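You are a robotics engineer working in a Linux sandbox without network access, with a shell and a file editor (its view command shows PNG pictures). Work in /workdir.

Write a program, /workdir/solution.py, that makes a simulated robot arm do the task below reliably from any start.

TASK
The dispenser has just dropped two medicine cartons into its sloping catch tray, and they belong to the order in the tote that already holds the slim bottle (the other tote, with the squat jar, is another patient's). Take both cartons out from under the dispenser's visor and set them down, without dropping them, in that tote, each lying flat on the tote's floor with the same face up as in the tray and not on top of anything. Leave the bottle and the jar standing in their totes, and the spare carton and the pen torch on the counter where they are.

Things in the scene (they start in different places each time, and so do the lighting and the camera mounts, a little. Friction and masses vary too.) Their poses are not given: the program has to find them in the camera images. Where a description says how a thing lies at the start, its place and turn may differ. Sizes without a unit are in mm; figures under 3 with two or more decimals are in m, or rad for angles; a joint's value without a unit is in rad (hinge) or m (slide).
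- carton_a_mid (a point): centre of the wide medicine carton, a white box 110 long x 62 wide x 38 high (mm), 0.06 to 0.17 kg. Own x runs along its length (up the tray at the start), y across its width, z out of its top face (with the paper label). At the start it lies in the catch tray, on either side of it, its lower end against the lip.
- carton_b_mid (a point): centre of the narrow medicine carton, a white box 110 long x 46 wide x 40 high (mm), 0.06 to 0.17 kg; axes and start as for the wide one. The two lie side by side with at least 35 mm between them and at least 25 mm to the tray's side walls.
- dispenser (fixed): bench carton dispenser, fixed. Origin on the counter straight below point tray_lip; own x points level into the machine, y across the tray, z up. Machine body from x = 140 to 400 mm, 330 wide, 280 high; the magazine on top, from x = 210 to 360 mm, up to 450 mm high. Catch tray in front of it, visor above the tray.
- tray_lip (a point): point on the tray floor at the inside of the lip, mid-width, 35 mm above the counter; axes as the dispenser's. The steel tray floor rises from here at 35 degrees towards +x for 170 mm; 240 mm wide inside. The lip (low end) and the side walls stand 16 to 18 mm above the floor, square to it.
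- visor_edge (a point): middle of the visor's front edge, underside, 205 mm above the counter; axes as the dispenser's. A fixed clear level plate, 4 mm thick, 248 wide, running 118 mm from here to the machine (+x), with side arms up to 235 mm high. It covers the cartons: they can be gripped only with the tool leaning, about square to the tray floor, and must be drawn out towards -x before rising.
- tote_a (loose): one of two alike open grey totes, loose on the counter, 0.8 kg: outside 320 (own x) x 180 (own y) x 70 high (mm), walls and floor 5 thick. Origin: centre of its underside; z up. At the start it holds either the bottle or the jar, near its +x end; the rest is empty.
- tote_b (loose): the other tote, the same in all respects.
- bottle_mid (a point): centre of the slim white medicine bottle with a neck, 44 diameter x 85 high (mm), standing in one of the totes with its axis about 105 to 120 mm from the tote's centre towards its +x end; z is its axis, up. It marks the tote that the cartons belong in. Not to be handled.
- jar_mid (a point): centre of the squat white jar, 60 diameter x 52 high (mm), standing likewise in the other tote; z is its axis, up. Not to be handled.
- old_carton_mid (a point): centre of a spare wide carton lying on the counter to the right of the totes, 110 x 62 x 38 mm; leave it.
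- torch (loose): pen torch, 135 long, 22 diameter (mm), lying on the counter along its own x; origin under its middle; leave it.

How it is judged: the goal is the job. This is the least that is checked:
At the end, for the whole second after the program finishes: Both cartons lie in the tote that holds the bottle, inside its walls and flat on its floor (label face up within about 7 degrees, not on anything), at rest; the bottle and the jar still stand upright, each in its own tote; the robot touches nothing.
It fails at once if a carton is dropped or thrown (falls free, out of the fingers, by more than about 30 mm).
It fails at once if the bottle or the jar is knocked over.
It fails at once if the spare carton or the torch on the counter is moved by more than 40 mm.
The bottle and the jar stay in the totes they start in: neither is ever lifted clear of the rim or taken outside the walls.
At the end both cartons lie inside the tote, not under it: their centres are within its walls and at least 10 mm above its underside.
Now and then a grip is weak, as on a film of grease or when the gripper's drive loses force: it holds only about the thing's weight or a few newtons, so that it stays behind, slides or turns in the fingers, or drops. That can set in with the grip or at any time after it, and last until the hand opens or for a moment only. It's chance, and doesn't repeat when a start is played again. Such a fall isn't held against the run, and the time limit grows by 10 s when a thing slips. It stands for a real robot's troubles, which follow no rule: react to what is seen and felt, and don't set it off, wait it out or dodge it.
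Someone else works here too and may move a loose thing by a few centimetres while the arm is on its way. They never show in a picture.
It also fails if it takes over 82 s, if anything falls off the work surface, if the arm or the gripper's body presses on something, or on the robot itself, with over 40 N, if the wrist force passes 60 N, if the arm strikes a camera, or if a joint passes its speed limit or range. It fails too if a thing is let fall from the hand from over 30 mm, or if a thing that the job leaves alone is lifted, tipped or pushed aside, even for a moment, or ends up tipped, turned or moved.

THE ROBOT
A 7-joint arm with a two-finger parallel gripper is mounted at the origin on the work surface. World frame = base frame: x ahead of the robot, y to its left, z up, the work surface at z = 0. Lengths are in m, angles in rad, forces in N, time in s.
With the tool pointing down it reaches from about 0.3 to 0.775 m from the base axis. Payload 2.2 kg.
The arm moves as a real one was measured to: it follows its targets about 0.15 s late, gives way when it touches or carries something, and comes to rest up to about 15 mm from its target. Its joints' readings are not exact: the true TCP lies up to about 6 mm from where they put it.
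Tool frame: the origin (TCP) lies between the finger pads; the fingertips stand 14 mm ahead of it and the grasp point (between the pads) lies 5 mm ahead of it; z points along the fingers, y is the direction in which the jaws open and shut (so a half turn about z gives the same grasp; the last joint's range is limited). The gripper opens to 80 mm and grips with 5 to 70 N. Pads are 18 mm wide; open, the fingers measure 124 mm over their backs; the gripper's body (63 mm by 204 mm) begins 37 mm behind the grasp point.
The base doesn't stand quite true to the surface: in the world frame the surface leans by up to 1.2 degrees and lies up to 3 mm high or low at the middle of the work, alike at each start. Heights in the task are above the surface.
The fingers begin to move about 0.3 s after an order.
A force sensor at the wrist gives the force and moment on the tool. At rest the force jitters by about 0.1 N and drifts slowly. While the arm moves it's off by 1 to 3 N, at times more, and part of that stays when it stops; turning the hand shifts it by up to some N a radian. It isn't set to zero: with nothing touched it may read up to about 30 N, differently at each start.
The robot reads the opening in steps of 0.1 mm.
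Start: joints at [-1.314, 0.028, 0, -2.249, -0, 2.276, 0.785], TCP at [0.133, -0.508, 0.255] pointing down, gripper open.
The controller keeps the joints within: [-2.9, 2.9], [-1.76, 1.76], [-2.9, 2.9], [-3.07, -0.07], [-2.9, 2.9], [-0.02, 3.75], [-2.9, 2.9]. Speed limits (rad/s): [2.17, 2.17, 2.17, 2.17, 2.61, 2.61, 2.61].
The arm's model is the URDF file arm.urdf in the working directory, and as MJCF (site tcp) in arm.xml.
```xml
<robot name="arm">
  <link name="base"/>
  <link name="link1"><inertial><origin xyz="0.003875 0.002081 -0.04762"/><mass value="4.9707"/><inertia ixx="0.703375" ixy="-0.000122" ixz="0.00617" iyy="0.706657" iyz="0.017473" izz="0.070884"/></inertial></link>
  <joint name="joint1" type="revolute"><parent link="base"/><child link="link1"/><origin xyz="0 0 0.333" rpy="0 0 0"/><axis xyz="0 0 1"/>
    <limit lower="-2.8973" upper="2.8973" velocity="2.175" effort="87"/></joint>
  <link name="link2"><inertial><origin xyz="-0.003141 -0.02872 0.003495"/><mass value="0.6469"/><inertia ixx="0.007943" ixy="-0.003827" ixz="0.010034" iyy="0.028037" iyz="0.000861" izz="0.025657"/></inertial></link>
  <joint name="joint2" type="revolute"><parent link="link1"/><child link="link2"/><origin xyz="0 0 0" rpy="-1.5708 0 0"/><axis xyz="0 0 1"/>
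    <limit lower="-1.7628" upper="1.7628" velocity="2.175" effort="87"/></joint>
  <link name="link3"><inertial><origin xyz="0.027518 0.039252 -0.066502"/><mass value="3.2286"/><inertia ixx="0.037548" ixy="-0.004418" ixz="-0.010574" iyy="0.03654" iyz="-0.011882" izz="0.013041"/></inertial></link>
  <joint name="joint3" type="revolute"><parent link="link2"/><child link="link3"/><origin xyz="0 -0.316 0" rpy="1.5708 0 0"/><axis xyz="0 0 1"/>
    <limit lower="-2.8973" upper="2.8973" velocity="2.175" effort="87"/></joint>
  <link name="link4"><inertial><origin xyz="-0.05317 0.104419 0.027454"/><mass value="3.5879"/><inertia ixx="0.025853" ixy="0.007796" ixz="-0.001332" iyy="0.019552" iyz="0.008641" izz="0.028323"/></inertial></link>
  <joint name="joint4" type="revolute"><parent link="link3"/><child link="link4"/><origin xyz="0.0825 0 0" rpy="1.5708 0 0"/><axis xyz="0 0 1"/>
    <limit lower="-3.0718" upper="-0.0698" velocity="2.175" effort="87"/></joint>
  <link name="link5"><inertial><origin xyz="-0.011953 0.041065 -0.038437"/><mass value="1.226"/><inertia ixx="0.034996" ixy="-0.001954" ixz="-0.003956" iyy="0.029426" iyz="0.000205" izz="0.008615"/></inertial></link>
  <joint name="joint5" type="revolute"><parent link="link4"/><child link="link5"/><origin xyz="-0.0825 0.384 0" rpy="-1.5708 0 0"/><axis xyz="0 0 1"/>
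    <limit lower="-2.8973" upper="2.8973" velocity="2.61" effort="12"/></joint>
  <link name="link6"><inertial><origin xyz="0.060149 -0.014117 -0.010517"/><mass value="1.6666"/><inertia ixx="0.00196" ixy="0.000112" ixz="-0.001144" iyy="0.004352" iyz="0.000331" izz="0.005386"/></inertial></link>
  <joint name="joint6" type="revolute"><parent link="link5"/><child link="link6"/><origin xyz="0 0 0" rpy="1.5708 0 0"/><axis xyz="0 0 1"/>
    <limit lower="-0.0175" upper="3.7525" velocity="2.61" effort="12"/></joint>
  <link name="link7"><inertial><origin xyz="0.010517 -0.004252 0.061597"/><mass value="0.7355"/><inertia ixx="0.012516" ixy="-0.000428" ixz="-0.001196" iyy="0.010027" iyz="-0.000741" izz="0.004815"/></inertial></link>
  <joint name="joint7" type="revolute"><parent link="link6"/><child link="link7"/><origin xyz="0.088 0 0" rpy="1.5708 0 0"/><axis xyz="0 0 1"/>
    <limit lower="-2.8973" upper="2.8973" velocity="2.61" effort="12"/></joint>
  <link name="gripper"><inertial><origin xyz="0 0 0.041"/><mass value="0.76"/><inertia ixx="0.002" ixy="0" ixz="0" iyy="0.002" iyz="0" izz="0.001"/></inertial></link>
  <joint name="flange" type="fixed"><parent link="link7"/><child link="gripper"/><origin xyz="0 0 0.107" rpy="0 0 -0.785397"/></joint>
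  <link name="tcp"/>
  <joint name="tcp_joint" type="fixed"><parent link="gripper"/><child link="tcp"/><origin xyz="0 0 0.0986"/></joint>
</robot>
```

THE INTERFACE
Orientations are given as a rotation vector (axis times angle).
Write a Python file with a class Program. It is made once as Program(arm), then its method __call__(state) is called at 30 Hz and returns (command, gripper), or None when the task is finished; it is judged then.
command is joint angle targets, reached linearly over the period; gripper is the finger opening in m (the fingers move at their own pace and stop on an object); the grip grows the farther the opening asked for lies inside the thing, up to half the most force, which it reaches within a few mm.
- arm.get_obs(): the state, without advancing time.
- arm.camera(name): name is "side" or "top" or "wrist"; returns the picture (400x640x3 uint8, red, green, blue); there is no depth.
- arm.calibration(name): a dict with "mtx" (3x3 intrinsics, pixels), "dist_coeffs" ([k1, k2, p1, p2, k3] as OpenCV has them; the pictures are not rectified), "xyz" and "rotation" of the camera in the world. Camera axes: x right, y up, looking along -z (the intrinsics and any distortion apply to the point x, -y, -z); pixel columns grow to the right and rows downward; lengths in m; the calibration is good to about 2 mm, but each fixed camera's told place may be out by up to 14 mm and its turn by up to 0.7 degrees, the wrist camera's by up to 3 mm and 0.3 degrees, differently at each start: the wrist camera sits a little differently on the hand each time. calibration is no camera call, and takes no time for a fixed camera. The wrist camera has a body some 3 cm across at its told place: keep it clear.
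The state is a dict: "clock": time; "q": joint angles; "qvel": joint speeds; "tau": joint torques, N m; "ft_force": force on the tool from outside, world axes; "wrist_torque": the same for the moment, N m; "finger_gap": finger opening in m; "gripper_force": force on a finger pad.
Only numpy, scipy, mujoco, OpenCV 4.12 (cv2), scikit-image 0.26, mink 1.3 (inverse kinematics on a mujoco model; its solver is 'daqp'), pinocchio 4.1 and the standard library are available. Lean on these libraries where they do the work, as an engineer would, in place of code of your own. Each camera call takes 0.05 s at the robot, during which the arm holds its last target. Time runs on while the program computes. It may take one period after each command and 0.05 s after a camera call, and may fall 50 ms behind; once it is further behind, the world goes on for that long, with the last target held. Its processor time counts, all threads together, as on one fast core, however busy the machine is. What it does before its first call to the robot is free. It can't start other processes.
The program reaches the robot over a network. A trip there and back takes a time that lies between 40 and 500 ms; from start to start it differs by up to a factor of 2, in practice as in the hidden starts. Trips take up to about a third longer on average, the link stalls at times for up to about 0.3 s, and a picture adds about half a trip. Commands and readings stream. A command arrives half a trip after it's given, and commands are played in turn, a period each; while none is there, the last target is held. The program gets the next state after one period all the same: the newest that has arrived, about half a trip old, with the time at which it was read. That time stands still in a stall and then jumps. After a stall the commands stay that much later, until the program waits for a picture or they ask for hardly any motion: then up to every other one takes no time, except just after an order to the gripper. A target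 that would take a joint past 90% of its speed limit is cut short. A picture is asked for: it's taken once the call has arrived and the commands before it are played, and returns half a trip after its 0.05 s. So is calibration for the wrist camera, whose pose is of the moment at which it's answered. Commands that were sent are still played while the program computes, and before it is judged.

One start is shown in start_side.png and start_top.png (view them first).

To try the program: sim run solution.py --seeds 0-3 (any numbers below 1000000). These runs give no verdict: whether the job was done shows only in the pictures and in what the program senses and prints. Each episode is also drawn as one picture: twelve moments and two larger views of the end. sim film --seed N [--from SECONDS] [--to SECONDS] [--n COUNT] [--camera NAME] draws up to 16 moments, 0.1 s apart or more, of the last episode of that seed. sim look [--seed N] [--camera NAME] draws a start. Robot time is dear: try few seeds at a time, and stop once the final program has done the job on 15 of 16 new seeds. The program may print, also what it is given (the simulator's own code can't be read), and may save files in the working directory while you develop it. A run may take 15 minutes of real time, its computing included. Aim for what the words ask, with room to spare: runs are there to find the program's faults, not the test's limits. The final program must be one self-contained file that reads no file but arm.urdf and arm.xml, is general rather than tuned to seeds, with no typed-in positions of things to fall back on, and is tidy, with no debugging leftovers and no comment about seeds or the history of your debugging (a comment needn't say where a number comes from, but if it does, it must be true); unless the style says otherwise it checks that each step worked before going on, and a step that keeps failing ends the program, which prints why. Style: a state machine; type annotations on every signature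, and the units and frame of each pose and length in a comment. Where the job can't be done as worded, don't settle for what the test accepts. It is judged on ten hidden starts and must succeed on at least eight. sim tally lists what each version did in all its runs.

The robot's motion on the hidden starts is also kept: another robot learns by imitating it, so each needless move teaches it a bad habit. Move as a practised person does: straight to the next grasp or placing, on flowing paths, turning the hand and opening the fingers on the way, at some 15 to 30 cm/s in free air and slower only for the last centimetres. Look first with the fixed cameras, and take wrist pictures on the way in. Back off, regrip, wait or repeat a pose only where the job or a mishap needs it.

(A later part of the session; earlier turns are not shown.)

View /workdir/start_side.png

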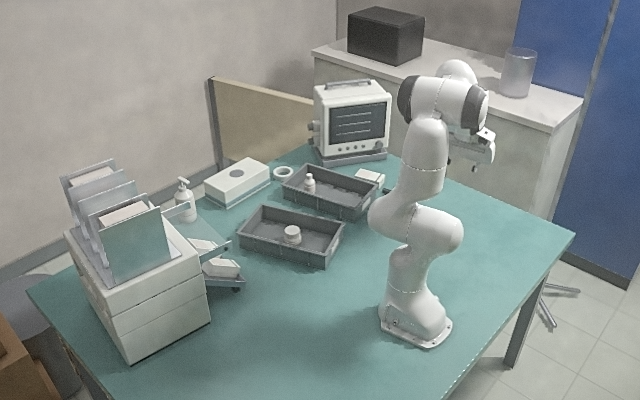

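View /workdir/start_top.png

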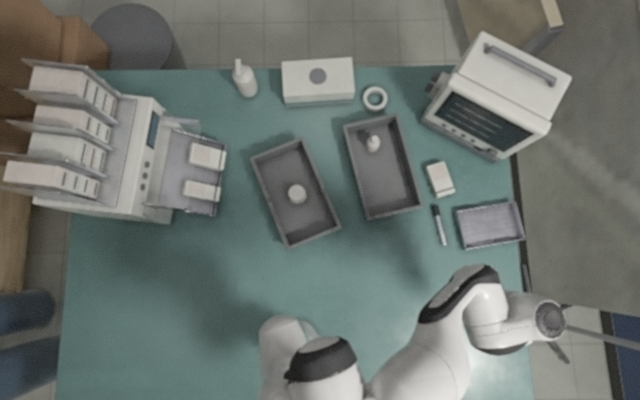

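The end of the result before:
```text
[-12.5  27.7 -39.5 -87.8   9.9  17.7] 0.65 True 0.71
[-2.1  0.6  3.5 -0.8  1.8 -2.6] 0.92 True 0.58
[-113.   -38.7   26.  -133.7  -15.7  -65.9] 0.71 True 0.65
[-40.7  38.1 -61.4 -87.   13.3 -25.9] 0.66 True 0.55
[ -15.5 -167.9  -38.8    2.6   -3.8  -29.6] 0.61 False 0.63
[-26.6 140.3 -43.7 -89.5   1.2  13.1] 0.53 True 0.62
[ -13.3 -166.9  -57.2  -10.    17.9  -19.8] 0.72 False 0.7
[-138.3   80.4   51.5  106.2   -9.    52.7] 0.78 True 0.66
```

```bash
cd /workdir; python3 - <<'E'
s=open('src/b_vision.py').read()
a=s.index("def find_stray_carton");b=s.index("def label_up")
s=s[:a]+'''def dark_bars(view: View) -> list[Array]:
    """The end pixels of the straight, thin, dark bars that might be a carton's stripe."""
    pixels = np.stack(np.meshgrid(*map(np.arange, view.light.shape[::-1])), -1).astype(np.float32)
    darkness = np.zeros_like(view.light)
    for angle in np.linspace(0, np.pi, 8, endpoint=False):
        across = 8 * np.array([np.cos(angle), np.sin(angle)], np.float32)
        left, right = sample(view.light, pixels - across), sample(view.light, pixels + across)
        darkness = np.maximum(darkness, np.minimum(left, right) - 0.5 * np.abs(left - right) - view.light)
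    bars = []
    for level, opening in product((0.1, 0.17), (3, 5)):
        mask = cv2.morphologyEx((darkness * view.open > level).astype(np.uint8), cv2.MORPH_OPEN,
                                cv2.getStructuringElement(cv2.MORPH_ELLIPSE, (opening, opening)))
        for contour in cv2.findContours(mask, cv2.RETR_EXTERNAL, cv2.CHAIN_APPROX_NONE)[0]:
            centre, sides, degrees = cv2.minAreaRect(contour)
            angle = np.radians(degrees + 90 * (sides[1] > sides[0]))
            ends = centre + np.outer((-0.5, 0.5), max(sides) * np.array([np.cos(angle), np.sin(angle)]))
            if (30 < max(sides) < 190 and 4 < max(sides) / max(min(sides), 1) < 20
                    and all(np.abs(ends - other).max() > 3 for other in bars)):
                bars.append(ends)
    return bars


def find_stray_carton(view: View, size: Array, allowed: Callable[[Array], Array]) -> Fit | None:
    """A carton that has fallen label up, flat or leaning on something, found by its stripe.

    allowed: which of a stack of positions (m, world) may be the carton's.
    """
    eye, edges, half = view.camera[:3, 3], carton_edges(size), size / 2
    way, pitch, roll, stretch, slide = grid((-1, 1), span(0.75, 0.125), span(0.75, 0.15), (1.0, 1.07, 1.14), span(0.003, 0.003))
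    starts = []
    for ends in dark_bars(view):
        a, b = view.rays(ends)
        middle, normal = (a + b) / np.linalg.norm(a + b), np.cross(a, b)
        level = np.cross(normal, (0, 0, 1))  # the stripe's direction if it is level
        level /= np.linalg.norm(level)
        y = Rotation.from_rotvec(np.outer(roll, normal / np.linalg.norm(normal))).apply(np.outer(way, level))
        frames = level_pose(0, 0, np.arctan2(-y[:, 0], y[:, 1])) @ pose(rotvec=np.outer(np.arcsin(y[:, 2]), (1, 0, 0)))
        distance = size[1] * np.linalg.norm(np.cross(y, middle), axis=1) / (stretch * np.linalg.norm(a - b))
        frames[:, :3, 3] = eye + np.outer(distance, middle) + slide[:, None] * y
        frames = frames @ pose(rotvec=np.outer(pitch, (0, 1, 0))) @ pose((-np.mean(STRIPE_X), 0, -half[2]))
        lowest = frames[:, 2, 3] - np.abs(frames[:, 2, :3]) @ half
        frames = frames[(lowest > -0.02) & (lowest < 0.1) & allowed(frames[:, :3, 3])]
        if len(frames):
            starts += promising_poses(view, edges, frames, 3, 5, 0.008)
    if not starts:
        return None
    starts = promising_poses(view, edges, np.array(starts), 3, 14, 0.004)
    fit = best_of(fit_carton(view, size, start, (0.005, 0.005, 0.01, 0.12, 0.12, 0.08), (7, 6, 4, 3, 2)) for start in starts)
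    return fit_carton(view, size, fit.pose, (0.004, 0.004, 0.004, 0.05, 0.05, 0.05), (4, 3, 2))


'''+s[b:]
s=s.replace('''    def eye(self''','''    def rays(self, pixels: Array) -> Array:
        """Unit directions (world) in which the pixels look."""
        xy = cv2.undistortPoints(pixels[:, None].astype(float), self.matrix, self.distortion)[:, 0]
        rays = np.c_[xy, np.ones(len(xy))] @ self.camera[:3, :3].T
        return rays / np.linalg.norm(rays, axis=1, keepdims=True)

    def eye(self''')
s=s.replace('''        rays = np.c_[cv2.undistortPoints(pixels[:, None], self.matrix, self.distortion)[:, 0], np.ones(len(pixels))]
        rays, eye = rays @ (inv(tote) @ self.camera)[:3, :3].T, self.eye(tote)''','''        rays, eye = self.rays(pixels) @ tote[:3, :3], self.eye(tote)''')
open('src/b_vision.py','w').write(s)
s=open('src/e_prog.py').read()
s=s.replace("find_stray_carton(view, carton.size, np.array([x, y, 0.0]), allowed)","find_stray_carton(view, carton.size, allowed)")
s=s.replace('''        self.note("search", at''','''        if fit: self.note("search", at''').replace('''        if fit.support < 0.6 or not label_up(view, carton.size, fit.pose):
            return self.retry(f"can't find''','''        if fit is None or fit.support < 0.65 or not label_up(view, carton.size, fit.pose):
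            return self.retry(f"can't find''')
open('src/e_prog.py','w').write(s)
E
sed -i 's/sz\[0\],D\[:3,3\],lambda/sz[0],lambda/; s/runs()\[-4:\]/runs()[-4:]+runs()[5:8:2][1:]/' dev/t_stray.py; OMP_NUM_THREADS=1 python3 dev/t_stray.py
```

```text
[ 4.8  1.2 -7.4 -0.3 -3.8 -0.4] 0.89 True 0.3
[-2.3  0.6  3.8 -0.9  2.  -2.7] 0.91 True 0.24
[ 0.9 -0.4 -1.4  0.1 -0.7 -0.5] 0.98 True 0.19
[ 0.  -0.  -0.2 -0.   0.1  0.4] 0.94 True 0.16
[-9.  -2.  14.8  2.5  5.4  5.7] 0.79 True 0.14
[ 0.  -0.4 -0.2 -0.   0.2 -1.2] 0.9 True 0.11
[-2.1 -1.3  3.5  1.1  1.2  3.3] 0.92 True 0.29
[ 1.7 -0.5 -2.5  0.2 -1.5 -0.7] 0.89 True 0.23
[-0.4 -0.   0.6  0.3  0.5  1.3] 0.93 True 0.32
[-0.4  0.1  1.   0.   0.1 -0.6] 0.96 True 0.2
```

```bash
cd /workdir; python3 - <<'E'
s=open('src/b_vision.py').read()
a=s.index("def refit_carton");b=s.index("def dark_bars")
s=s[:a]+'''def refit_carton(view: View, size: Array, guess: Array, floors: Sequence[float]) -> Fit:
    """A carton's pose from a guess that is within a centimetre or two. It is taken to lie flat at
    one of the floors (heights, m) unless leaning explains the picture clearly better."""
    around = level_pose(*grid(span(0.021, 0.003), span(0.021, 0.003), span(0.15, 0.05), span(0.01, 0.01)))
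    spread = (0.004, 0.004, 0.005, 0.06, 0.06, 0.05)
    starts = [guess, *promising_poses(view, carton_edges(size), guess @ around, 4, 5, 0.005)]
    free = best_of(fit_carton(view, size, start, spread, (9, 7, 5, 4, 3)) for start in starts)
    free = fit_carton(view, size, free.pose, spread, (3, 2, 2))
    eye, middle = view.camera[:3, 3], free.pose[:3, 3]
    flats = []
    for z in np.add(floors, size[2] / 2):
        x, y, _ = eye + (middle - eye) * (z - eye[2]) / (middle[2] - eye[2])
        flats.append(fit_carton(view, size, level_pose(x, y, yaw_of(free.pose), z),
                                (0.004, 0.004, 0.001, 0.004, 0.004, 0.05), (6, 4, 3, 2)))
    return best_of(flats) if best_of(flats).evidence > 0.9 * free.evidence else free


'''+s[b:]
open('src/b_vision.py','w').write(s)
s=open('src/e_prog.py').read()
s=s.replace("refit_carton(view, carton.size, carton.pose)","refit_carton(view, carton.size, carton.pose, self.tote[2, 3] + np.array([0, TOTE_FLOOR]))")
s=s.replace('''        if turned > PRESSABLE:
            return self.retry(f"the {carton.name} carton has turned in the fingers", Step.SET_ASIDE)
''','''        # The hand must stay upright over the rim, so a slightly turned carton is levelled about the pads.
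        grip = pose(transform(inv(carton.in_hand), (0, 0, PAD_CENTRE)) + (0, 0, PAD_CENTRE), (0, np.pi, 0))
        if turned > PRESSABLE or grip[2, 3] + half[2] < GRIP_HEIGHT - 0.008:
            return self.retry(f"the {carton.name} carton sits badly in the fingers", Step.SET_ASIDE)
''').replace('''
        # The hand must stay upright over the rim, so a slightly turned carton is levelled about the pads.
        grip = pose(transform(inv(carton.in_hand), (0, 0, PAD_CENTRE)) + (0, 0, PAD_CENTRE), (0, np.pi, 0))
        carton.goal''','''        carton.goal''')
open('src/e_prog.py','w').write(s)
E
cat > dev/mis_tpl.py <<'E'
import sys; sys.path.insert(0,'/workdir/dev')
from rec import *
import rec
from solution import *
MODE='XX'
class Program(rec.Program):
    done=False
    def plan_grip(s):
        g,o=super().plan_grip()
        if MODE.startswith('turn') and not s.done: s.true=g@pose((0,0,.007),(0,float(MODE[4:]),0))@pose((0,0,-.007));s.nom=g;return s.true,o
        return g,o
    def carry(s):
        if MODE.startswith('turn') and not s.done: s.carton.in_hand=inv(s.nom);s.done=True
        if MODE=='weak' and not s.done: s.opening=s.carton.size[1]+.002;s.done=True;s.n=0
        return (yield from super().carry())
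    def __call__(s,st):
        if MODE=='weak' and s.done and s.n<99:
            s.n+=1
            if s.n==22:s.opening=.03
        return super().__call__(st)
    def lay(s):
        if MODE in('rim','other','ours') and not s.done:
            s.done=True;c=s.carton;T=s.tote if MODE=='ours' else s.other_tote
            v=(inv(T)@(s.tote@pose((*s.bottle,0)) if MODE=='ours' else s.jar))[:2,3];sx=-np.sign(v[0])
            if MODE=='rim':
                L=T@level_pose(sx*.085,0,np.pi/2,.089)@pose((.066*(1 if (inv(T)@s.tote)[1,3]<0 else -1),0,0))
            else: L=T@level_pose(sx*.088,.005,.15,.024)
            tool=min([L@level_pose(0,0,a)@inv(c.in_hand) for a in(0,np.pi)],key=lambda t:abs(wrist_angle(t[:3,3],yaw_of(t))-1))
            yield from s.lower(tool);h=c.in_hand;c.in_hand=None
            yield from s.work_fingers(c.size[1]+.008);s.withdraw();yield from s.move();c.in_hand=pose((.03,.04,0))@h
            return s.after_slip()
        return (yield from super().lay())
E
python3 -c "import sys;sys.path.insert(0,'dev');import lib"
for m in turn-0.3 weak rim other; do sed "s/XX/$m/" dev/mis_tpl.py > dev/mis_$m.py; done
sim run dev/mis_turn-0.3.py --seeds 1; sim run dev/mis_weak.py --seeds 7; sim run dev/mis_rim.py --seeds 2;  sim run dev/mis_other.py --seeds 8
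```

```text
seed 1: ran (39.88 s, 1.42 s of it while the program computed)
  peaks (forces smoothed over 0.04 s; joint_speed as a share of its limit): {'wrist_N': 12.36, 'joint_speed': 0.45}
  printed:
    run_1799227558436992037.pkl
       tray 5.1 d=[489.1 384.1   7.4  99.4  -0.3   0.1] ds=0.99 c=[array([54.5, 57.4, 19.1,  0. ]), array([ 54.9, -55.2,  20. ,   0.1])] cs=[0.86, 0.94]
       lay 10.6 held=[  3.    0.1  19.  179.8 -16.6 179.9] hs=0.79 tote=[ 467.9 -223.1    1.2  154.9   -0.    -0. ] ts=1.0 was=[-64.3  44.4] bottle=[-61.6  44. ] bs=0.79 cl=0.12
    10.6 s, LAY: the wide carton sits badly in the fingers
       inspect 16.7 at=[ 302.9 -392.    17.6   64.9    0.     0. ] sup=0.99 up=True
       lay 21.0 held=[  -0.3    0.2   20.1  180.    -0.  -179.9] hs=0.89 tote=[ 467.4 -222.4    0.5  155.1   -0.    -0.1] ts=0.96 was=[-64.3  44.4] bottle=[-61.9  44.2] bs=0.71 cl=0.08
       touch 23.5 out=Outcome.TOUCHED spot=[  9.3 -15.  270.6  -0.3] err=[-0.2 -0.9  1.1  0.  -0.3  0.1] push=[-0.5  0.1  6. ]
       release 24.3 lying=[  7.7 -15.   22.8 -89.6  -0.3  -0.3] sup=0.94
       tray 28.1 d=[488.8 384.6   6.8  99.5  -0.4   0.1] ds=0.97 c=[array([ 54.9, -54.7,  20.5,  -0.1])] cs=[0.95]
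       lay 33.8 held=[   1.     0.2   18.6  180.    -0.2 -179.8] hs=0.94 tote=[ 467.6 -223.6    0.9  155.    -0.1   -0.3] ts=0.98 was=[-61.9  44.2] bottle=[-61.7  43.6] bs=0.58 cl=0.08
       touch 36.3 out=Outcome.TOUCHED spot=[ 93.4   0.  270.    1. ] err=[ 0.3 -1.3  1.8 -0.  -0.   0. ] push=[-3.1  1.2 13. ]
       release 37.1 lying=[ 91.8   0.4  22.9 -89.8   0.5   0.2] sup=0.92
    Both cartons lie in the bottle's tote after 38.5 s.
    SURV@0.0 LOOK@0.0 GRAS@5.0 CARR@7.3 SET_@10.5 INSP@14.8 GRAS@16.5 CARR@18.7 LAY@20.9 RELE@23.5 LOOK@24.2 GRAS@27.8 CARR@30.2 LAY@33.7 RELE@36.3 LEAV@37.0 DONE@38.5
seed 1 drawn, picture: /workdir/pics/film_44_1.png
1 run
seed 7: ran (36.47 s, 1.5 s of it while the program computed)
  peaks (forces smoothed over 0.04 s; joint_speed as a share of its limit): {'wrist_N': 9.22, 'joint_speed': 0.44}
  printed:
    run_1799227587706341122.pkl
       tray 4.4 d=[423.1 260.7   5.7  63.2  -0.2   0. ] ds=1.0 c=[array([ 55. , -53.8,  19. ,  -0.3]), array([55. , 61.2, 20.1, -0.2])] cs=[0.93, 0.91]
    8.2 s, CARRY: the wide carton slipped out
       search 10.1 at=[488.1 261.9  87.3  63.3 -33.6   3.4] sup=0.99 ev=633.29 up=True
       inspect 13.1 at=[491.4 264.5  87.1  63.  -36.3  -0.2] sup=0.98 up=True
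       lay 18.4 held=[   1.2    0.1   17.9  179.8   -0.6 -179.1] hs=0.9 tote=[ 468.7 -270.6    0.9    2.8    0.2    0.1] ts=0.98 was=[78.4 25.8] bottle=[73.4 25.4] bs=0.63 cl=0.19
       touch 21.0 out=Outcome.TOUCHED spot=[-12.2  -9.6  71.9   1. ] err=[ 0.5 -0.7  1.  -0.1  0.1  0.1] push=[-0.8  0.6  7.2]
       release 21.7 lying=[-10.9 -11.3  22.7  72.4  -0.4   0.1] sup=0.91
       tray 25.1 d=[423.3 261.    5.1  63.   -0.4  -0. ] ds=1.0 c=[array([55.2, 60.6, 20.3,  0.3])] cs=[0.96]
       lay 30.7 held=[   0.    -0.    18.6 -179.9    0.2 -179.7] hs=0.89 tote=[ 468.6 -270.3    0.8    2.8    0.2    0.1] ts=0.94 was=[73.4 25.4] bottle=[73.3 25.4] bs=0.62 cl=0.19
       touch 33.1 out=Outcome.TOUCHED spot=[-95.2  10.8  89.9   0.1] err=[ 1.6 -0.2  2.3 -0.2  0.2  0. ] push=[-2.1  2.2 12.2]
       release 33.8 lying=[-94.4   8.6  22.8  90.    0.2  -0.2] sup=0.92
    Both cartons lie in the bottle's tote after 35.1 s.
    SURV@0.0 LOOK@0.0 GRAS@4.2 CARR@6.7 SEAR@8.2 INSP@10.0 GRAS@12.8 CARR@15.1 LAY@18.2 RELE@21.0 LOOK@21.6 GRAS@24.9 CARR@27.2 LAY@30.5 RELE@33.1 LEAV@33.7 DONE@35.1
seed 7 drawn, picture: /workdir/pics/film_45_7.png
1 run
seed 2: ran (46.86 s, 1.9 s of it while the program computed)
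  peaks (forces smoothed over 0.04 s; joint_speed as a share of its limit): {'wrist_N': 9.35, 'joint_speed': 0.55}
  printed:
    run_1799227618633024192.pkl
       tray 4.7 d=[580.5 263.    4.6  67.4  -0.    0.1] ds=0.99 c=[array([54.7, 60.4, 19.4,  0.3]), array([ 54.9, -59.7,  20.1,  -0. ])] cs=[0.96, 0.95]
    14.1 s, LAY: the wide carton slipped out
       search 15.3 at=[ 614.4 -297.4   50.3   95.3  -18.7   21.6] sup=0.57 ev=-53.99 up=True
    15.3 s, SEARCH: can't find the wide carton lying label up
       search 16.7 at=[ 478.2 -318.1   52.8   95.9   40.9   -0.2] sup=0.94 ev=847.97 up=True
       inspect 20.5 at=[ 477.  -319.2   52.3   95.7   41.5    0.1] sup=0.91 up=True
       lay 26.3 held=[ -18.2   -0.    18.3 -179.7    1.  -179.9] hs=0.88 tote=[488.3 -13.9   1.4  25.8  -0.1   0.3] ts=0.89 was=[ 85.5 -31.1] bottle=[ 36.6 -18.9] bs=0.52 cl=0.04
       touch 29.5 out=Outcome.TOUCHED spot=[-68.9  -1.3 180.  -18. ] err=[ 1.6  0.4  0.  -0.1  0.1 -0.2] push=[-1.3  0.   7. ]
       release 30.4 lying=[ -66.2   -2.2   23.6 -179.9    0.3   -0.1] sup=0.9
       tray 33.7 d=[580.5 262.5   4.7  67.4  -0.    0.1] ds=0.96 c=[array([ 55. , -59.4,  20.3,  -0.3])] cs=[0.96]
       lay 40.3 held=[ -18.2    0.2   18.3  179.8   -0.3 -179.4] hs=0.9 tote=[490.4 -14.3   1.9  25.8  -0.2   0.3] ts=1.0 was=[ 36.6 -18.9] bottle=[ 82.3 -31.5] bs=0.83 cl=0.17
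       touch 43.1 out=Outcome.TOUCHED spot=[ 34.8  16.2 259.5 -18.2] err=[-0.8  0.5  1.   0.2  0.1  0. ] push=[-2.   0.3  9.7]
       release 44.1 lying=[  36.3   14.5   24.7 -100.4   -0.8    0.5] sup=0.96
    Both cartons lie in the bottle's tote after 45.5 s.
    SURV@0.0 LOOK@0.0 GRAS@4.5 CARR@6.9 LAY@9.3 SEAR@14.1 INSP@16.5 GRAS@20.2 CARR@22.6 LAY@26.0 RELE@29.5 LOOK@30.2 GRAS@33.4 CARR@35.9 LAY@40.0 RELE@43.1 LEAV@43.8 DONE@45.5
seed 2 drawn, picture: /workdir/pics/film_46_2.png
1 run
seed 8: ran (42.68 s, 1.58 s of it while the program computed)
  peaks (forces smoothed over 0.04 s; joint_speed as a share of its limit): {'wrist_N': 8.88, 'joint_speed': 0.54}
  printed:
    run_1799227656777955166.pkl
       tray 4.9 d=[446.4 311.3   5.8  66.7  -0.1   0.2] ds=0.98 c=[array([ 55.1, -62.5,  18.6,  -0.1]), array([55.2, 54.9, 19.9,  0.1])] cs=[0.89, 0.92]
    16.8 s, LAY: the wide carton slipped out
       search 18.2 at=[ 592.9 -343.7   26.1  156.4    2.    -0.1] sup=0.96 ev=688.84 up=True
       inspect 19.6 at=[ 592.5 -341.6   22.1  156.6    0.    -0. ] sup=1.0 up=True
       lay 24.7 held=[ -0.3   0.1  19.9 179.7  -0.3 180. ] hs=0.94 tote=[555.9  39.1   3.4 158.1   0.   -0. ] ts=0.85 was=[-69.3  -8.6] bottle=[-66.2  -5.7] bs=0.77 cl=0.15
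       touch 27.3 out=Outcome.TOUCHED spot=[18.1 12.6 62.8 -0.3] err=[ 0.4  0.8  2.1  0.2  0.2 -0.2] push=[-1.  -0.9  4.4]
       release 28.3 lying=[16.7 12.3 22.1 62.7  0.7 -0.1] sup=0.95
       tray 31.4 d=[446.6 311.5   5.7  66.8  -0.3   0.2] ds=0.93 c=[array([55.1, 54.7, 19.8, -0.1])] cs=[0.96]
       lay 36.8 held=[ -0.5  -0.   18.8 179.8   0.1 180. ] hs=0.95 tote=[555.9  38.3   3.7 158.   -0.   -0. ] ts=0.86 was=[-66.2  -5.7] bottle=[-65.9  -5.8] bs=0.82 cl=0.15
       touch 39.1 out=Outcome.TOUCHED spot=[ 96.3 -10.8  67.8  -0.5] err=[ 0.4  0.8  1.7 -0.1  0.  -0.1] push=[-1.6 -0.8  5.1]
       release 40.0 lying=[ 94.1 -11.5  23.1  68.1   0.7  -0.1] sup=0.94
    Both cartons lie in the bottle's tote after 41.3 s.
    SURV@0.0 LOOK@0.0 GRAS@4.7 CARR@7.2 LAY@10.2 SEAR@16.8 INSP@17.9 GRAS@19.4 CARR@21.6 LAY@24.5 RELE@27.3 LOOK@28.1 GRAS@31.2 CARR@33.5 LAY@36.6 RELE@39.1 LEAV@39.7 DONE@41.3
seed 8 drawn, picture: /workdir/pics/film_47_8.png
1 run
```

```bash
cd /workdir; OMP_NUM_THREADS=1 python3 dev/t_lay.py -3 | cut -c1-170
```

View /workdir/pics/z.png

View /workdir/pics/film_44_1.png

```text
/workdir/data/run_1799227587706341122.pkl
LAY [   1.2    0.1   17.9  179.8   -0.6 -179.1] 0.9 1345.87 [ 468.7 -270.6    0.9    2.8    0.2    0.1] 0.98 [73.4 25.4] [78. 26.] 0.63 0.19
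RELEASE [   1.2    0.1   18.8  179.7    0.6 -179.9] 0.91 1419.57 
LAY [   0.    -0.    18.6 -179.9    0.2 -179.7] 0.89 1064.33 [ 468.6 -270.3    0.8    2.8    0.2    0.1] 0.94 [73.3 25.4] [73. 25.] 0.62 0.19
RELEASE [   0.2   -0.    18.5 -179.9    0.1  180. ] 0.92 1198.02 
/workdir/data/run_1799227618633024192.pkl
LAY [ -18.2   -0.    18.3 -179.7    1.  -179.9] 0.88 1062.36 [488.3 -13.9   1.4  25.8  -0.1   0.3] 0.89 [ 36.6 -18.9] [ 85. -31.] 0.52 0.04
RELEASE [-18.   -0.   19.1 179.9   0.  179.7] 0.9 1129.1 
LAY [ -18.2    0.2   18.3  179.8   -0.3 -179.4] 0.9 919.19 [490.4 -14.3   1.9  25.8  -0.2   0.3] 1.0 [ 82.3 -31.5] [ 37. -19.] 0.83 0.17
RELEASE [ -18.4    0.1   18.4  180.    -0.2 -179.9] 0.71 615.79 
/workdir/data/run_1799227656777955166.pkl
LAY [ -0.3   0.1  19.9 179.7  -0.3 180. ] 0.94 1638.03 [555.9  39.1   3.4 158.1   0.   -0. ] 0.85 [-66.2  -5.7] [-69.  -9.] 0.77 0.15
RELEASE [ -0.4   0.   19.9 179.9  -0.5 179.7] 0.95 1505.84 
LAY [ -0.5  -0.   18.8 179.8   0.1 180. ] 0.95 1313.69 [555.9  38.3   3.7 158.   -0.   -0. ] 0.86 [-65.9  -5.8] [-66.  -6.] 0.82 0.15
RELEASE [ -0.6   0.2  19.6 180.   -0.5 179.5] 0.94 1206.36
```

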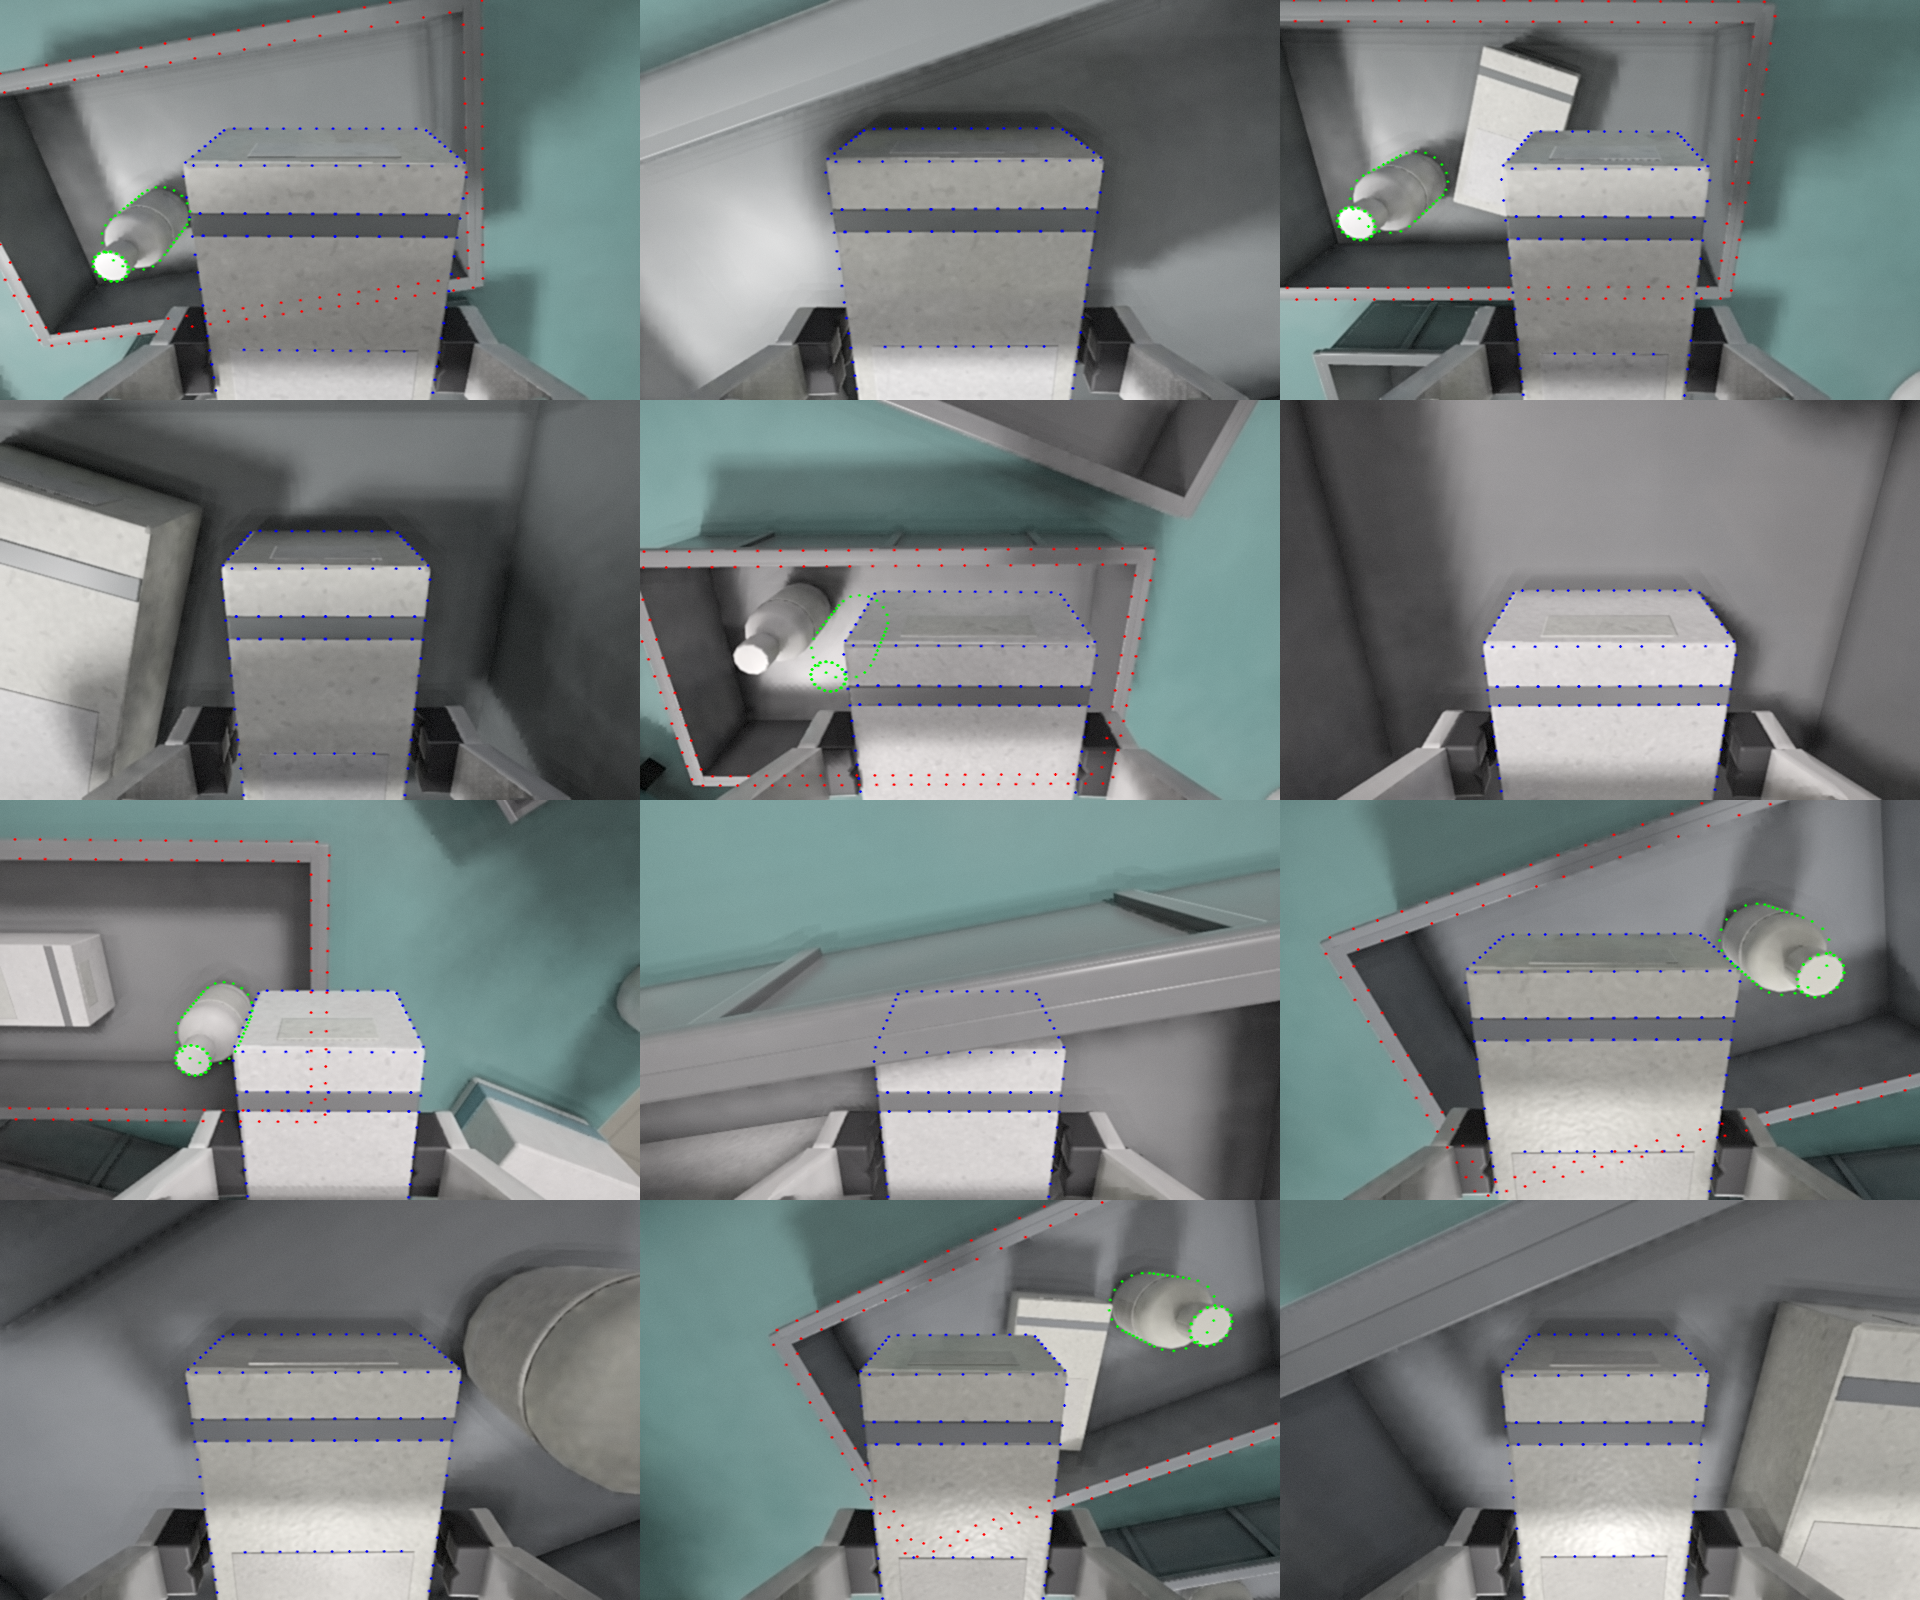

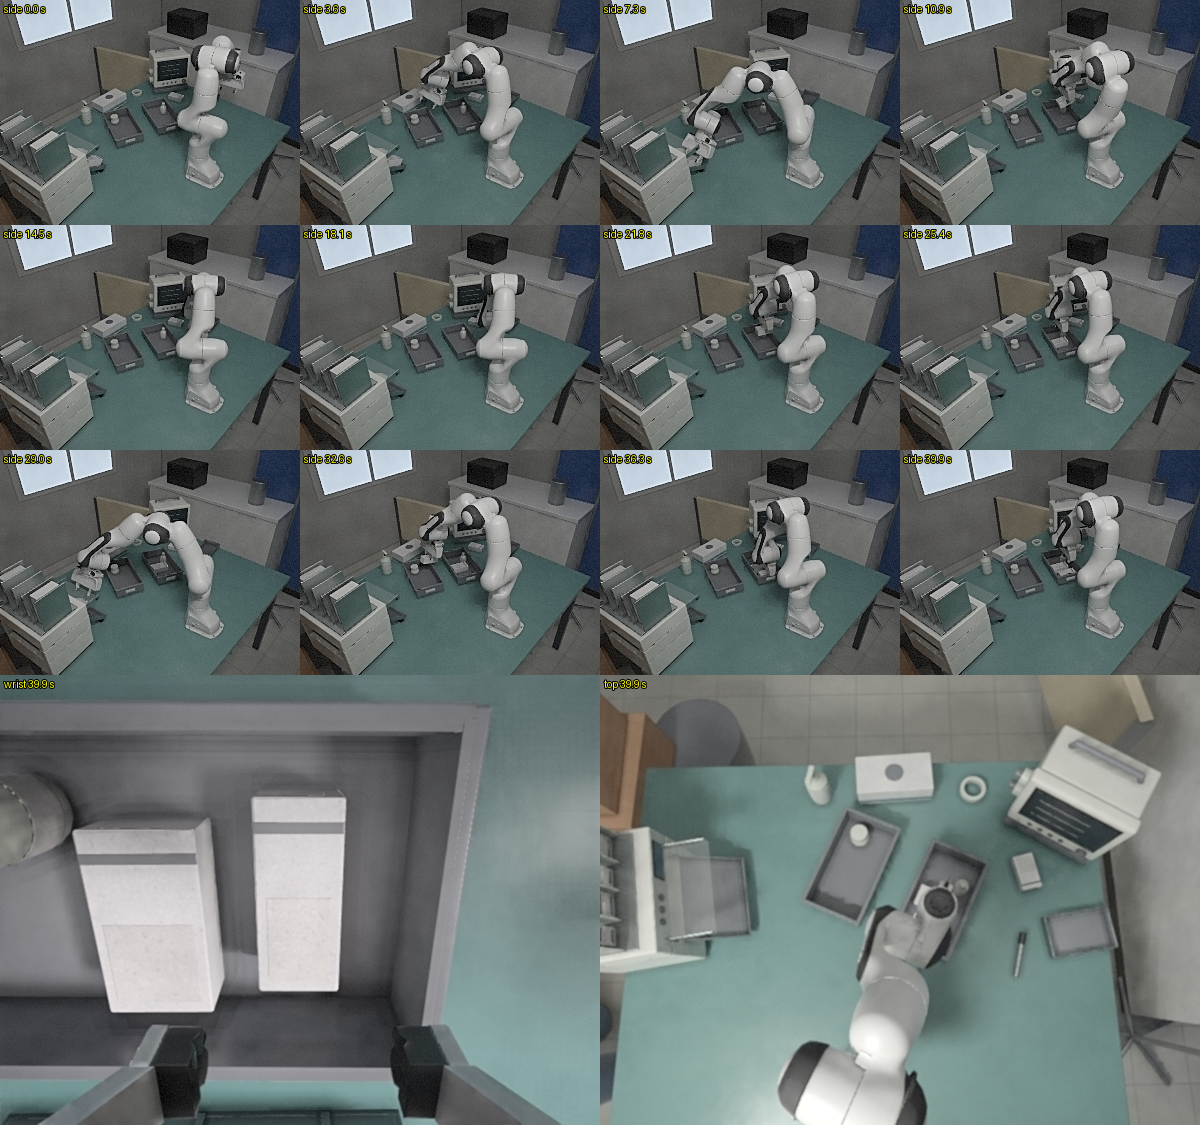

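```bash
cd /workdir; python3 - <<'E'
s=open('src/b_vision.py').read()
s=s.replace("def vessel_edges(shape: Sequence[tuple[float, float]], eye: Array) -> Edges:","def vessel_edges(shape: Sequence[tuple[float, float]], eye: Array, outline: Cue) -> Edges:").replace("loop(body[hull], Cue.DARKER)","loop(body[hull], outline)")
a=s.index("def find_vessel");b=s.index("# ------",a)
s=s[:a]+'''def places_in_tote(tote: Array, radius: float, step: float) -> Array:
    """Base poses, step (m) apart, at which a round thing of that radius (m) can stand in a tote."""
    room = TOTE_INSIDE - radius + 0.002
    return tote @ level_pose(*grid(span(room[0], step), span(room[1], step)), z=TOTE_FLOOR)


def find_vessel(view: View, tote: Array, shape: Sequence[tuple[float, float]]) -> tuple[Array, float]:
    """The base pose at which the bottle's or jar's shape best fits in a tote, and its contrast there."""
    candidates = places_in_tote(tote, shape[0][1], 0.006)
    base = candidates[len(candidates) // 2]
    for _ in range(2):  # the outline depends on the side from which it is seen
        edges = vessel_edges(shape, view.eye(base), Cue.DARKER)
        base = fit_pose(view, edges, promising_poses(view, edges, candidates, 2, 1, 0)[0], STANDING, (3, 3, 2)).pose
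        candidates = candidates[np.linalg.norm(candidates[:, :3, 3] - base[:3, 3], axis=1) < 0.02]
    return base, mean_contrast(view, edges, base)


'''+s[b:]
s=s.replace('''ON_COUNTER = (0.01, 0.01, 1e-4, 1e-4, 1e-4, 0.06)  # spread of a pose that is known to be level
''','''# Spreads, as fit_pose takes them, of things known to be level on the counter and upright in a tote.
ON_COUNTER = (0.01, 0.01, 1e-4, 1e-4, 1e-4, 0.06)
STANDING = (0.005, 0.005, 1e-4, 1e-4, 1e-4, 1e-4)
''')
s=s.replace('''def edge_scores(''','''def mean_contrast(view: View, edges: Edges, frame: Array) -> float:
    pixels, normals, _ = in_picture(view, edges, frame)
    return float((contrast(view, pixels - normals, pixels + normals, edges.cue) * view.sees(pixels)).mean())


def edge_scores(''')
s=s.replace('''def find_held_carton''','''def find_bottle(view: View, tote: Array) -> Fit | None:
    """The bottle's base pose, found by its cap: next to a glare, its body may be the darker."""
    turn = np.linspace(0, 2 * np.pi, 24, endpoint=False)
    cap = edges_of(loop(np.c_[CAP_RADIUS * np.cos(turn), CAP_RADIUS * np.sin(turn), 0 * turn + BOTTLE_HEIGHT], Cue.DARKER), 1)
    starts = promising_poses(view, cap, places_in_tote(tote, BOTTLE_RADIUS, 0.0025), 4, 4, 0.012)
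    fits = [fit_pose(view, vessel_edges(BOTTLE_SHAPE, view.eye(start), Cue.EITHER), start, STANDING) for start in starts]
    fits = [fit for fit in fits if fit.support > 0.6 and mean_contrast(view, cap, fit.pose) > 0.05]
    return best_of(fits) if fits else None


def find_held_carton''')
open('src/b_vision.py','w').write(s)

s=open('src/e_prog.py').read()
s=s.replace("find_vessel(top, tote.pose, shape, 2)","find_vessel(top, tote.pose, shape)").replace("bottles[ours][0].pose","bottles[ours][0]").replace("jars[1 - ours][0].pose","jars[1 - ours][0]")
s=s.replace("        bottle, clarity = find_vessel(view, tote.pose, BOTTLE_SHAPE, 5, self.bottle)\n","        bottle = find_bottle(view, tote.pose)\n")
s=s.replace("bottle=p6(inv(tote.pose) @ bottle.pose)[:2], bs=bottle.support, cl=clarity)","bottle=bottle and p6(inv(tote.pose) @ bottle.pose)[:2], bs=bottle and bottle.support)")
s=s.replace("tote.support < 0.65 or bottle.support < 0.45 or clarity < 0.04","tote.support < 0.65 or bottle is None")
s=s.replace('''[:2, 3], []
''','''[:2, 3], []
        self.check_laid(view)
''')
s=s.replace('''    def tote_viewpoint(''','''    def check_laid(self, view: View) -> None:
        """Keep up with a carton in the tote, which may have been moved with it or within it."""
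        view.look_into(self.tote)
        for carton in self.cartons:
            if carton.spot is not None:
                carton.pose = self.lying_at(carton, carton.spot)
                if fit_carton(view, carton.size, carton.pose, STANDING, (4, 3, 2)).evidence < 0:
                    fit = find_stray_carton(view, carton.size, lambda points: points[:, 2] < TOTE_HEIGHT)
                    if fit is not None and fit.support > GOOD_FIT:
                        fit = refit_carton(view, carton.size, fit.pose, [self.tote[2, 3] + TOTE_FLOOR])
                        if (spot := self.spot_of(carton, fit.pose)) is not None:
                            carton.pose, carton.spot = fit.pose, spot
                self.note("laid", spot=carton.spot*[1000,1000,57.3,1], ev=fit_carton(view, carton.size, carton.pose, STANDING, (4, 3, 2)).evidence)

    def tote_viewpoint(''')
s=s.replace('''    def lying_at(self, spot: Array) -> Array:
        """The present carton's pose when it lies at a spot."""
        return self.tote @ level_pose(*spot[:3], z=TOTE_FLOOR + self.carton.size[2] / 2)''','''    def lying_at(self, carton: Carton, spot: Array) -> Array:
        """A carton's pose when it lies at a spot."""
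        return self.tote @ level_pose(*spot[:3], z=TOTE_FLOOR + carton.size[2] / 2)''').replace("self.lying_at(carton.goal)","self.lying_at(carton, carton.goal)")
s=s.replace('''    def spot_of(self, carton: Array) -> Array | None:
        """The spot of the present carton at this pose, if that is flat on the tote's floor."""
        lying = inv(self.tote) @ carton''','''    def spot_of(self, carton: Carton, seen: Array) -> Array | None:
        """The spot of a carton that is seen at this pose, if that is flat on the tote's floor."""
        lying = inv(self.tote) @ seen''').replace("TOTE_FLOOR - self.carton.size[2] / 2) > 0.009","TOTE_FLOOR - carton.size[2] / 2) > 0.009").replace("self.spot_of(fit.pose)","self.spot_of(carton, fit.pose)")
s=s.replace('''        bottle = box_corners((*self.bottle - 0.03, 0.04), (*self.bottle + 0.03, TOTE_FLOOR + BOTTLE_HEIGHT))
        unseen = (1 - view.sees(view.project(transform(totes, bottle))).mean(1)
''','''        things = [box_corners((*self.bottle - 0.03, 0.04), (*self.bottle + 0.03, TOTE_FLOOR + BOTTLE_HEIGHT))]
        if self.poor_viewpoints:
            things += [transform(level_pose(*other.spot[:3]), rectangle(other.size / 2, other.size[2]))
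                       for other in self.cartons if other.spot is not None]
        unseen = (sum(1 - view.sees(view.project(transform(totes, corners))).mean(1) for corners in things)
''')
s=s.replace('''        if self.tool[2, 3] > tool[2, 3] + 0.008:
            self.withdraw()
''','''        if self.tool[2, 3] > tool[2, 3] + 0.006:
            self.poor_viewpoints.append(viewpoint)
            self.withdraw()
''').replace('''        view = self.wrist_view()
        if self.carton_lost():''','''        view, viewpoint = self.wrist_view(), self.tool[:3, 3]
        if self.carton_lost():''').replace("self.poor_viewpoints.append(self.tool[:3, 3])","self.poor_viewpoints.append(viewpoint)")
s=s.replace('''            if self.carton_lost():
                for at''','''            if self.carton_lost():
                self.carton.pose = self.tool @ self.carton.in_hand
                for at''')
s=s.replace('''        if self.carton_lost():
            return self.after_slip()''','''        if self.carton_lost():
            carton.pose = self.tool @ carton.in_hand
            return self.after_slip()''')
s=s.replace('''        carton.pose, carton.in_hand = self.tool @ carton.in_hand, None
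        carton.in_tray = carton.in_tray and self.depth_at_dispenser(self.tool[:3, 3]) > 0.03
''','''        carton.in_hand = None
        carton.in_tray = carton.in_tray and self.depth_at_dispenser(carton.pose[:3, 3]) > 0
''')
open('src/e_prog.py','w').write(s)
E
cat > dev/t_bot.py <<'E'
from lib import *
import time
from multiprocessing import Pool
def job(f):
    o=[]
    for p in [l for l in load(f) if l[0]=='pic' and l[4]=='LAY']:
        v,tool=wview(p);c=[c for c in p[5]['cartons'] if c['spot'] is None][0];v.hide(transform(tool@c['in_hand'],box_corners(-c['size']/2,c['size']/2)))
        t=find_tote(v,p[5]['tote']);t0=time.process_time();b=find_bottle(v,t.pose);t0=time.process_time()-t0
        o.append('%.2f %s'%(t.support,'None' if b is None else '%s %.2f %d'%((p6(inv(t.pose)@b.pose)[:2]-p[5]['bottle']*1000).round().astype(int),b.support,b.evidence)))
    return f[-10:-4]+' '+' | '.join(o)
print(*Pool(4).map(job,runs()[int(sys.argv[1]):]),sep='\n')
E
OMP_NUM_THREADS=1 python3 dev/t_bot.py 0
```

```text
628864 0.96 [-4 -1] 0.68 32
114195 0.94 [-1  4] 0.89 216 | 1.00 [0 0] 0.82 164 | 0.96 [0 0] 0.88 238 | 0.96 [0 0] 0.88 239
831270 0.93 [-4  2] 0.81 177 | 0.99 [-3  1] 0.68 57
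225685 0.89 [2 0] 0.81 120
316203 0.94 [0 4] 0.86 183
845484 0.86 [2 0] 0.82 147
531787 0.96 [-4  2] 0.79 170 | 1.00 [2 0] 0.88 249
050588 0.90 [-3  0] 0.76 107 | 0.86 [-1  0] 0.82 134
457879 0.49 None | 0.49 None | 0.45 None | 0.45 None
260591 0.33 None | 0.37 None | 0.37 None | 0.37 None
496402 0.63 None | 0.28 None | 0.28 None | 0.28 None | 0.28 None
238943 0.10 None | 0.10 None | 0.10 None | 0.07 None
809432 0.30 [-108  -78] 0.67 40 | 0.30 [-107  -78] 0.64 15 | 0.34 [-105  -77] 0.68 51 | 0.34 [-106  -77] 0.62 7
976804 0.00 None | 0.00 None | 0.03 None | 0.03 None
517908 0.38 None | 0.45 None | 0.49 None | 0.45 None
601274 0.52 None | 0.49 None | 0.52 None | 0.49 None
552252 1.00 [-3 -2] 0.89 215 | 1.00 [2 2] 0.89 216
691662 1.00 [1 3] 0.85 192 | 0.89 [0 0] 0.90 246
826243 1.00 [3 3] 0.82 183 | 0.93 [-3  0] 0.83 159
729149 0.94 [0 4] 0.88 194 | 1.00 [0 0] 0.88 215
992037 0.94 [3 0] 0.81 147 | 0.96 [2 0] 0.78 107 | 0.98 [ 0 -1] 0.61 -16
341122 0.95 [-5  0] 0.92 269 | 0.94 [0 0] 0.85 204
024192 0.89 [-3  0] 0.82 164 | 1.00 [ 46 -13] 0.88 188
955166 0.85 [3 3] 0.80 131 | 0.87 [0 0] 0.86 208
```

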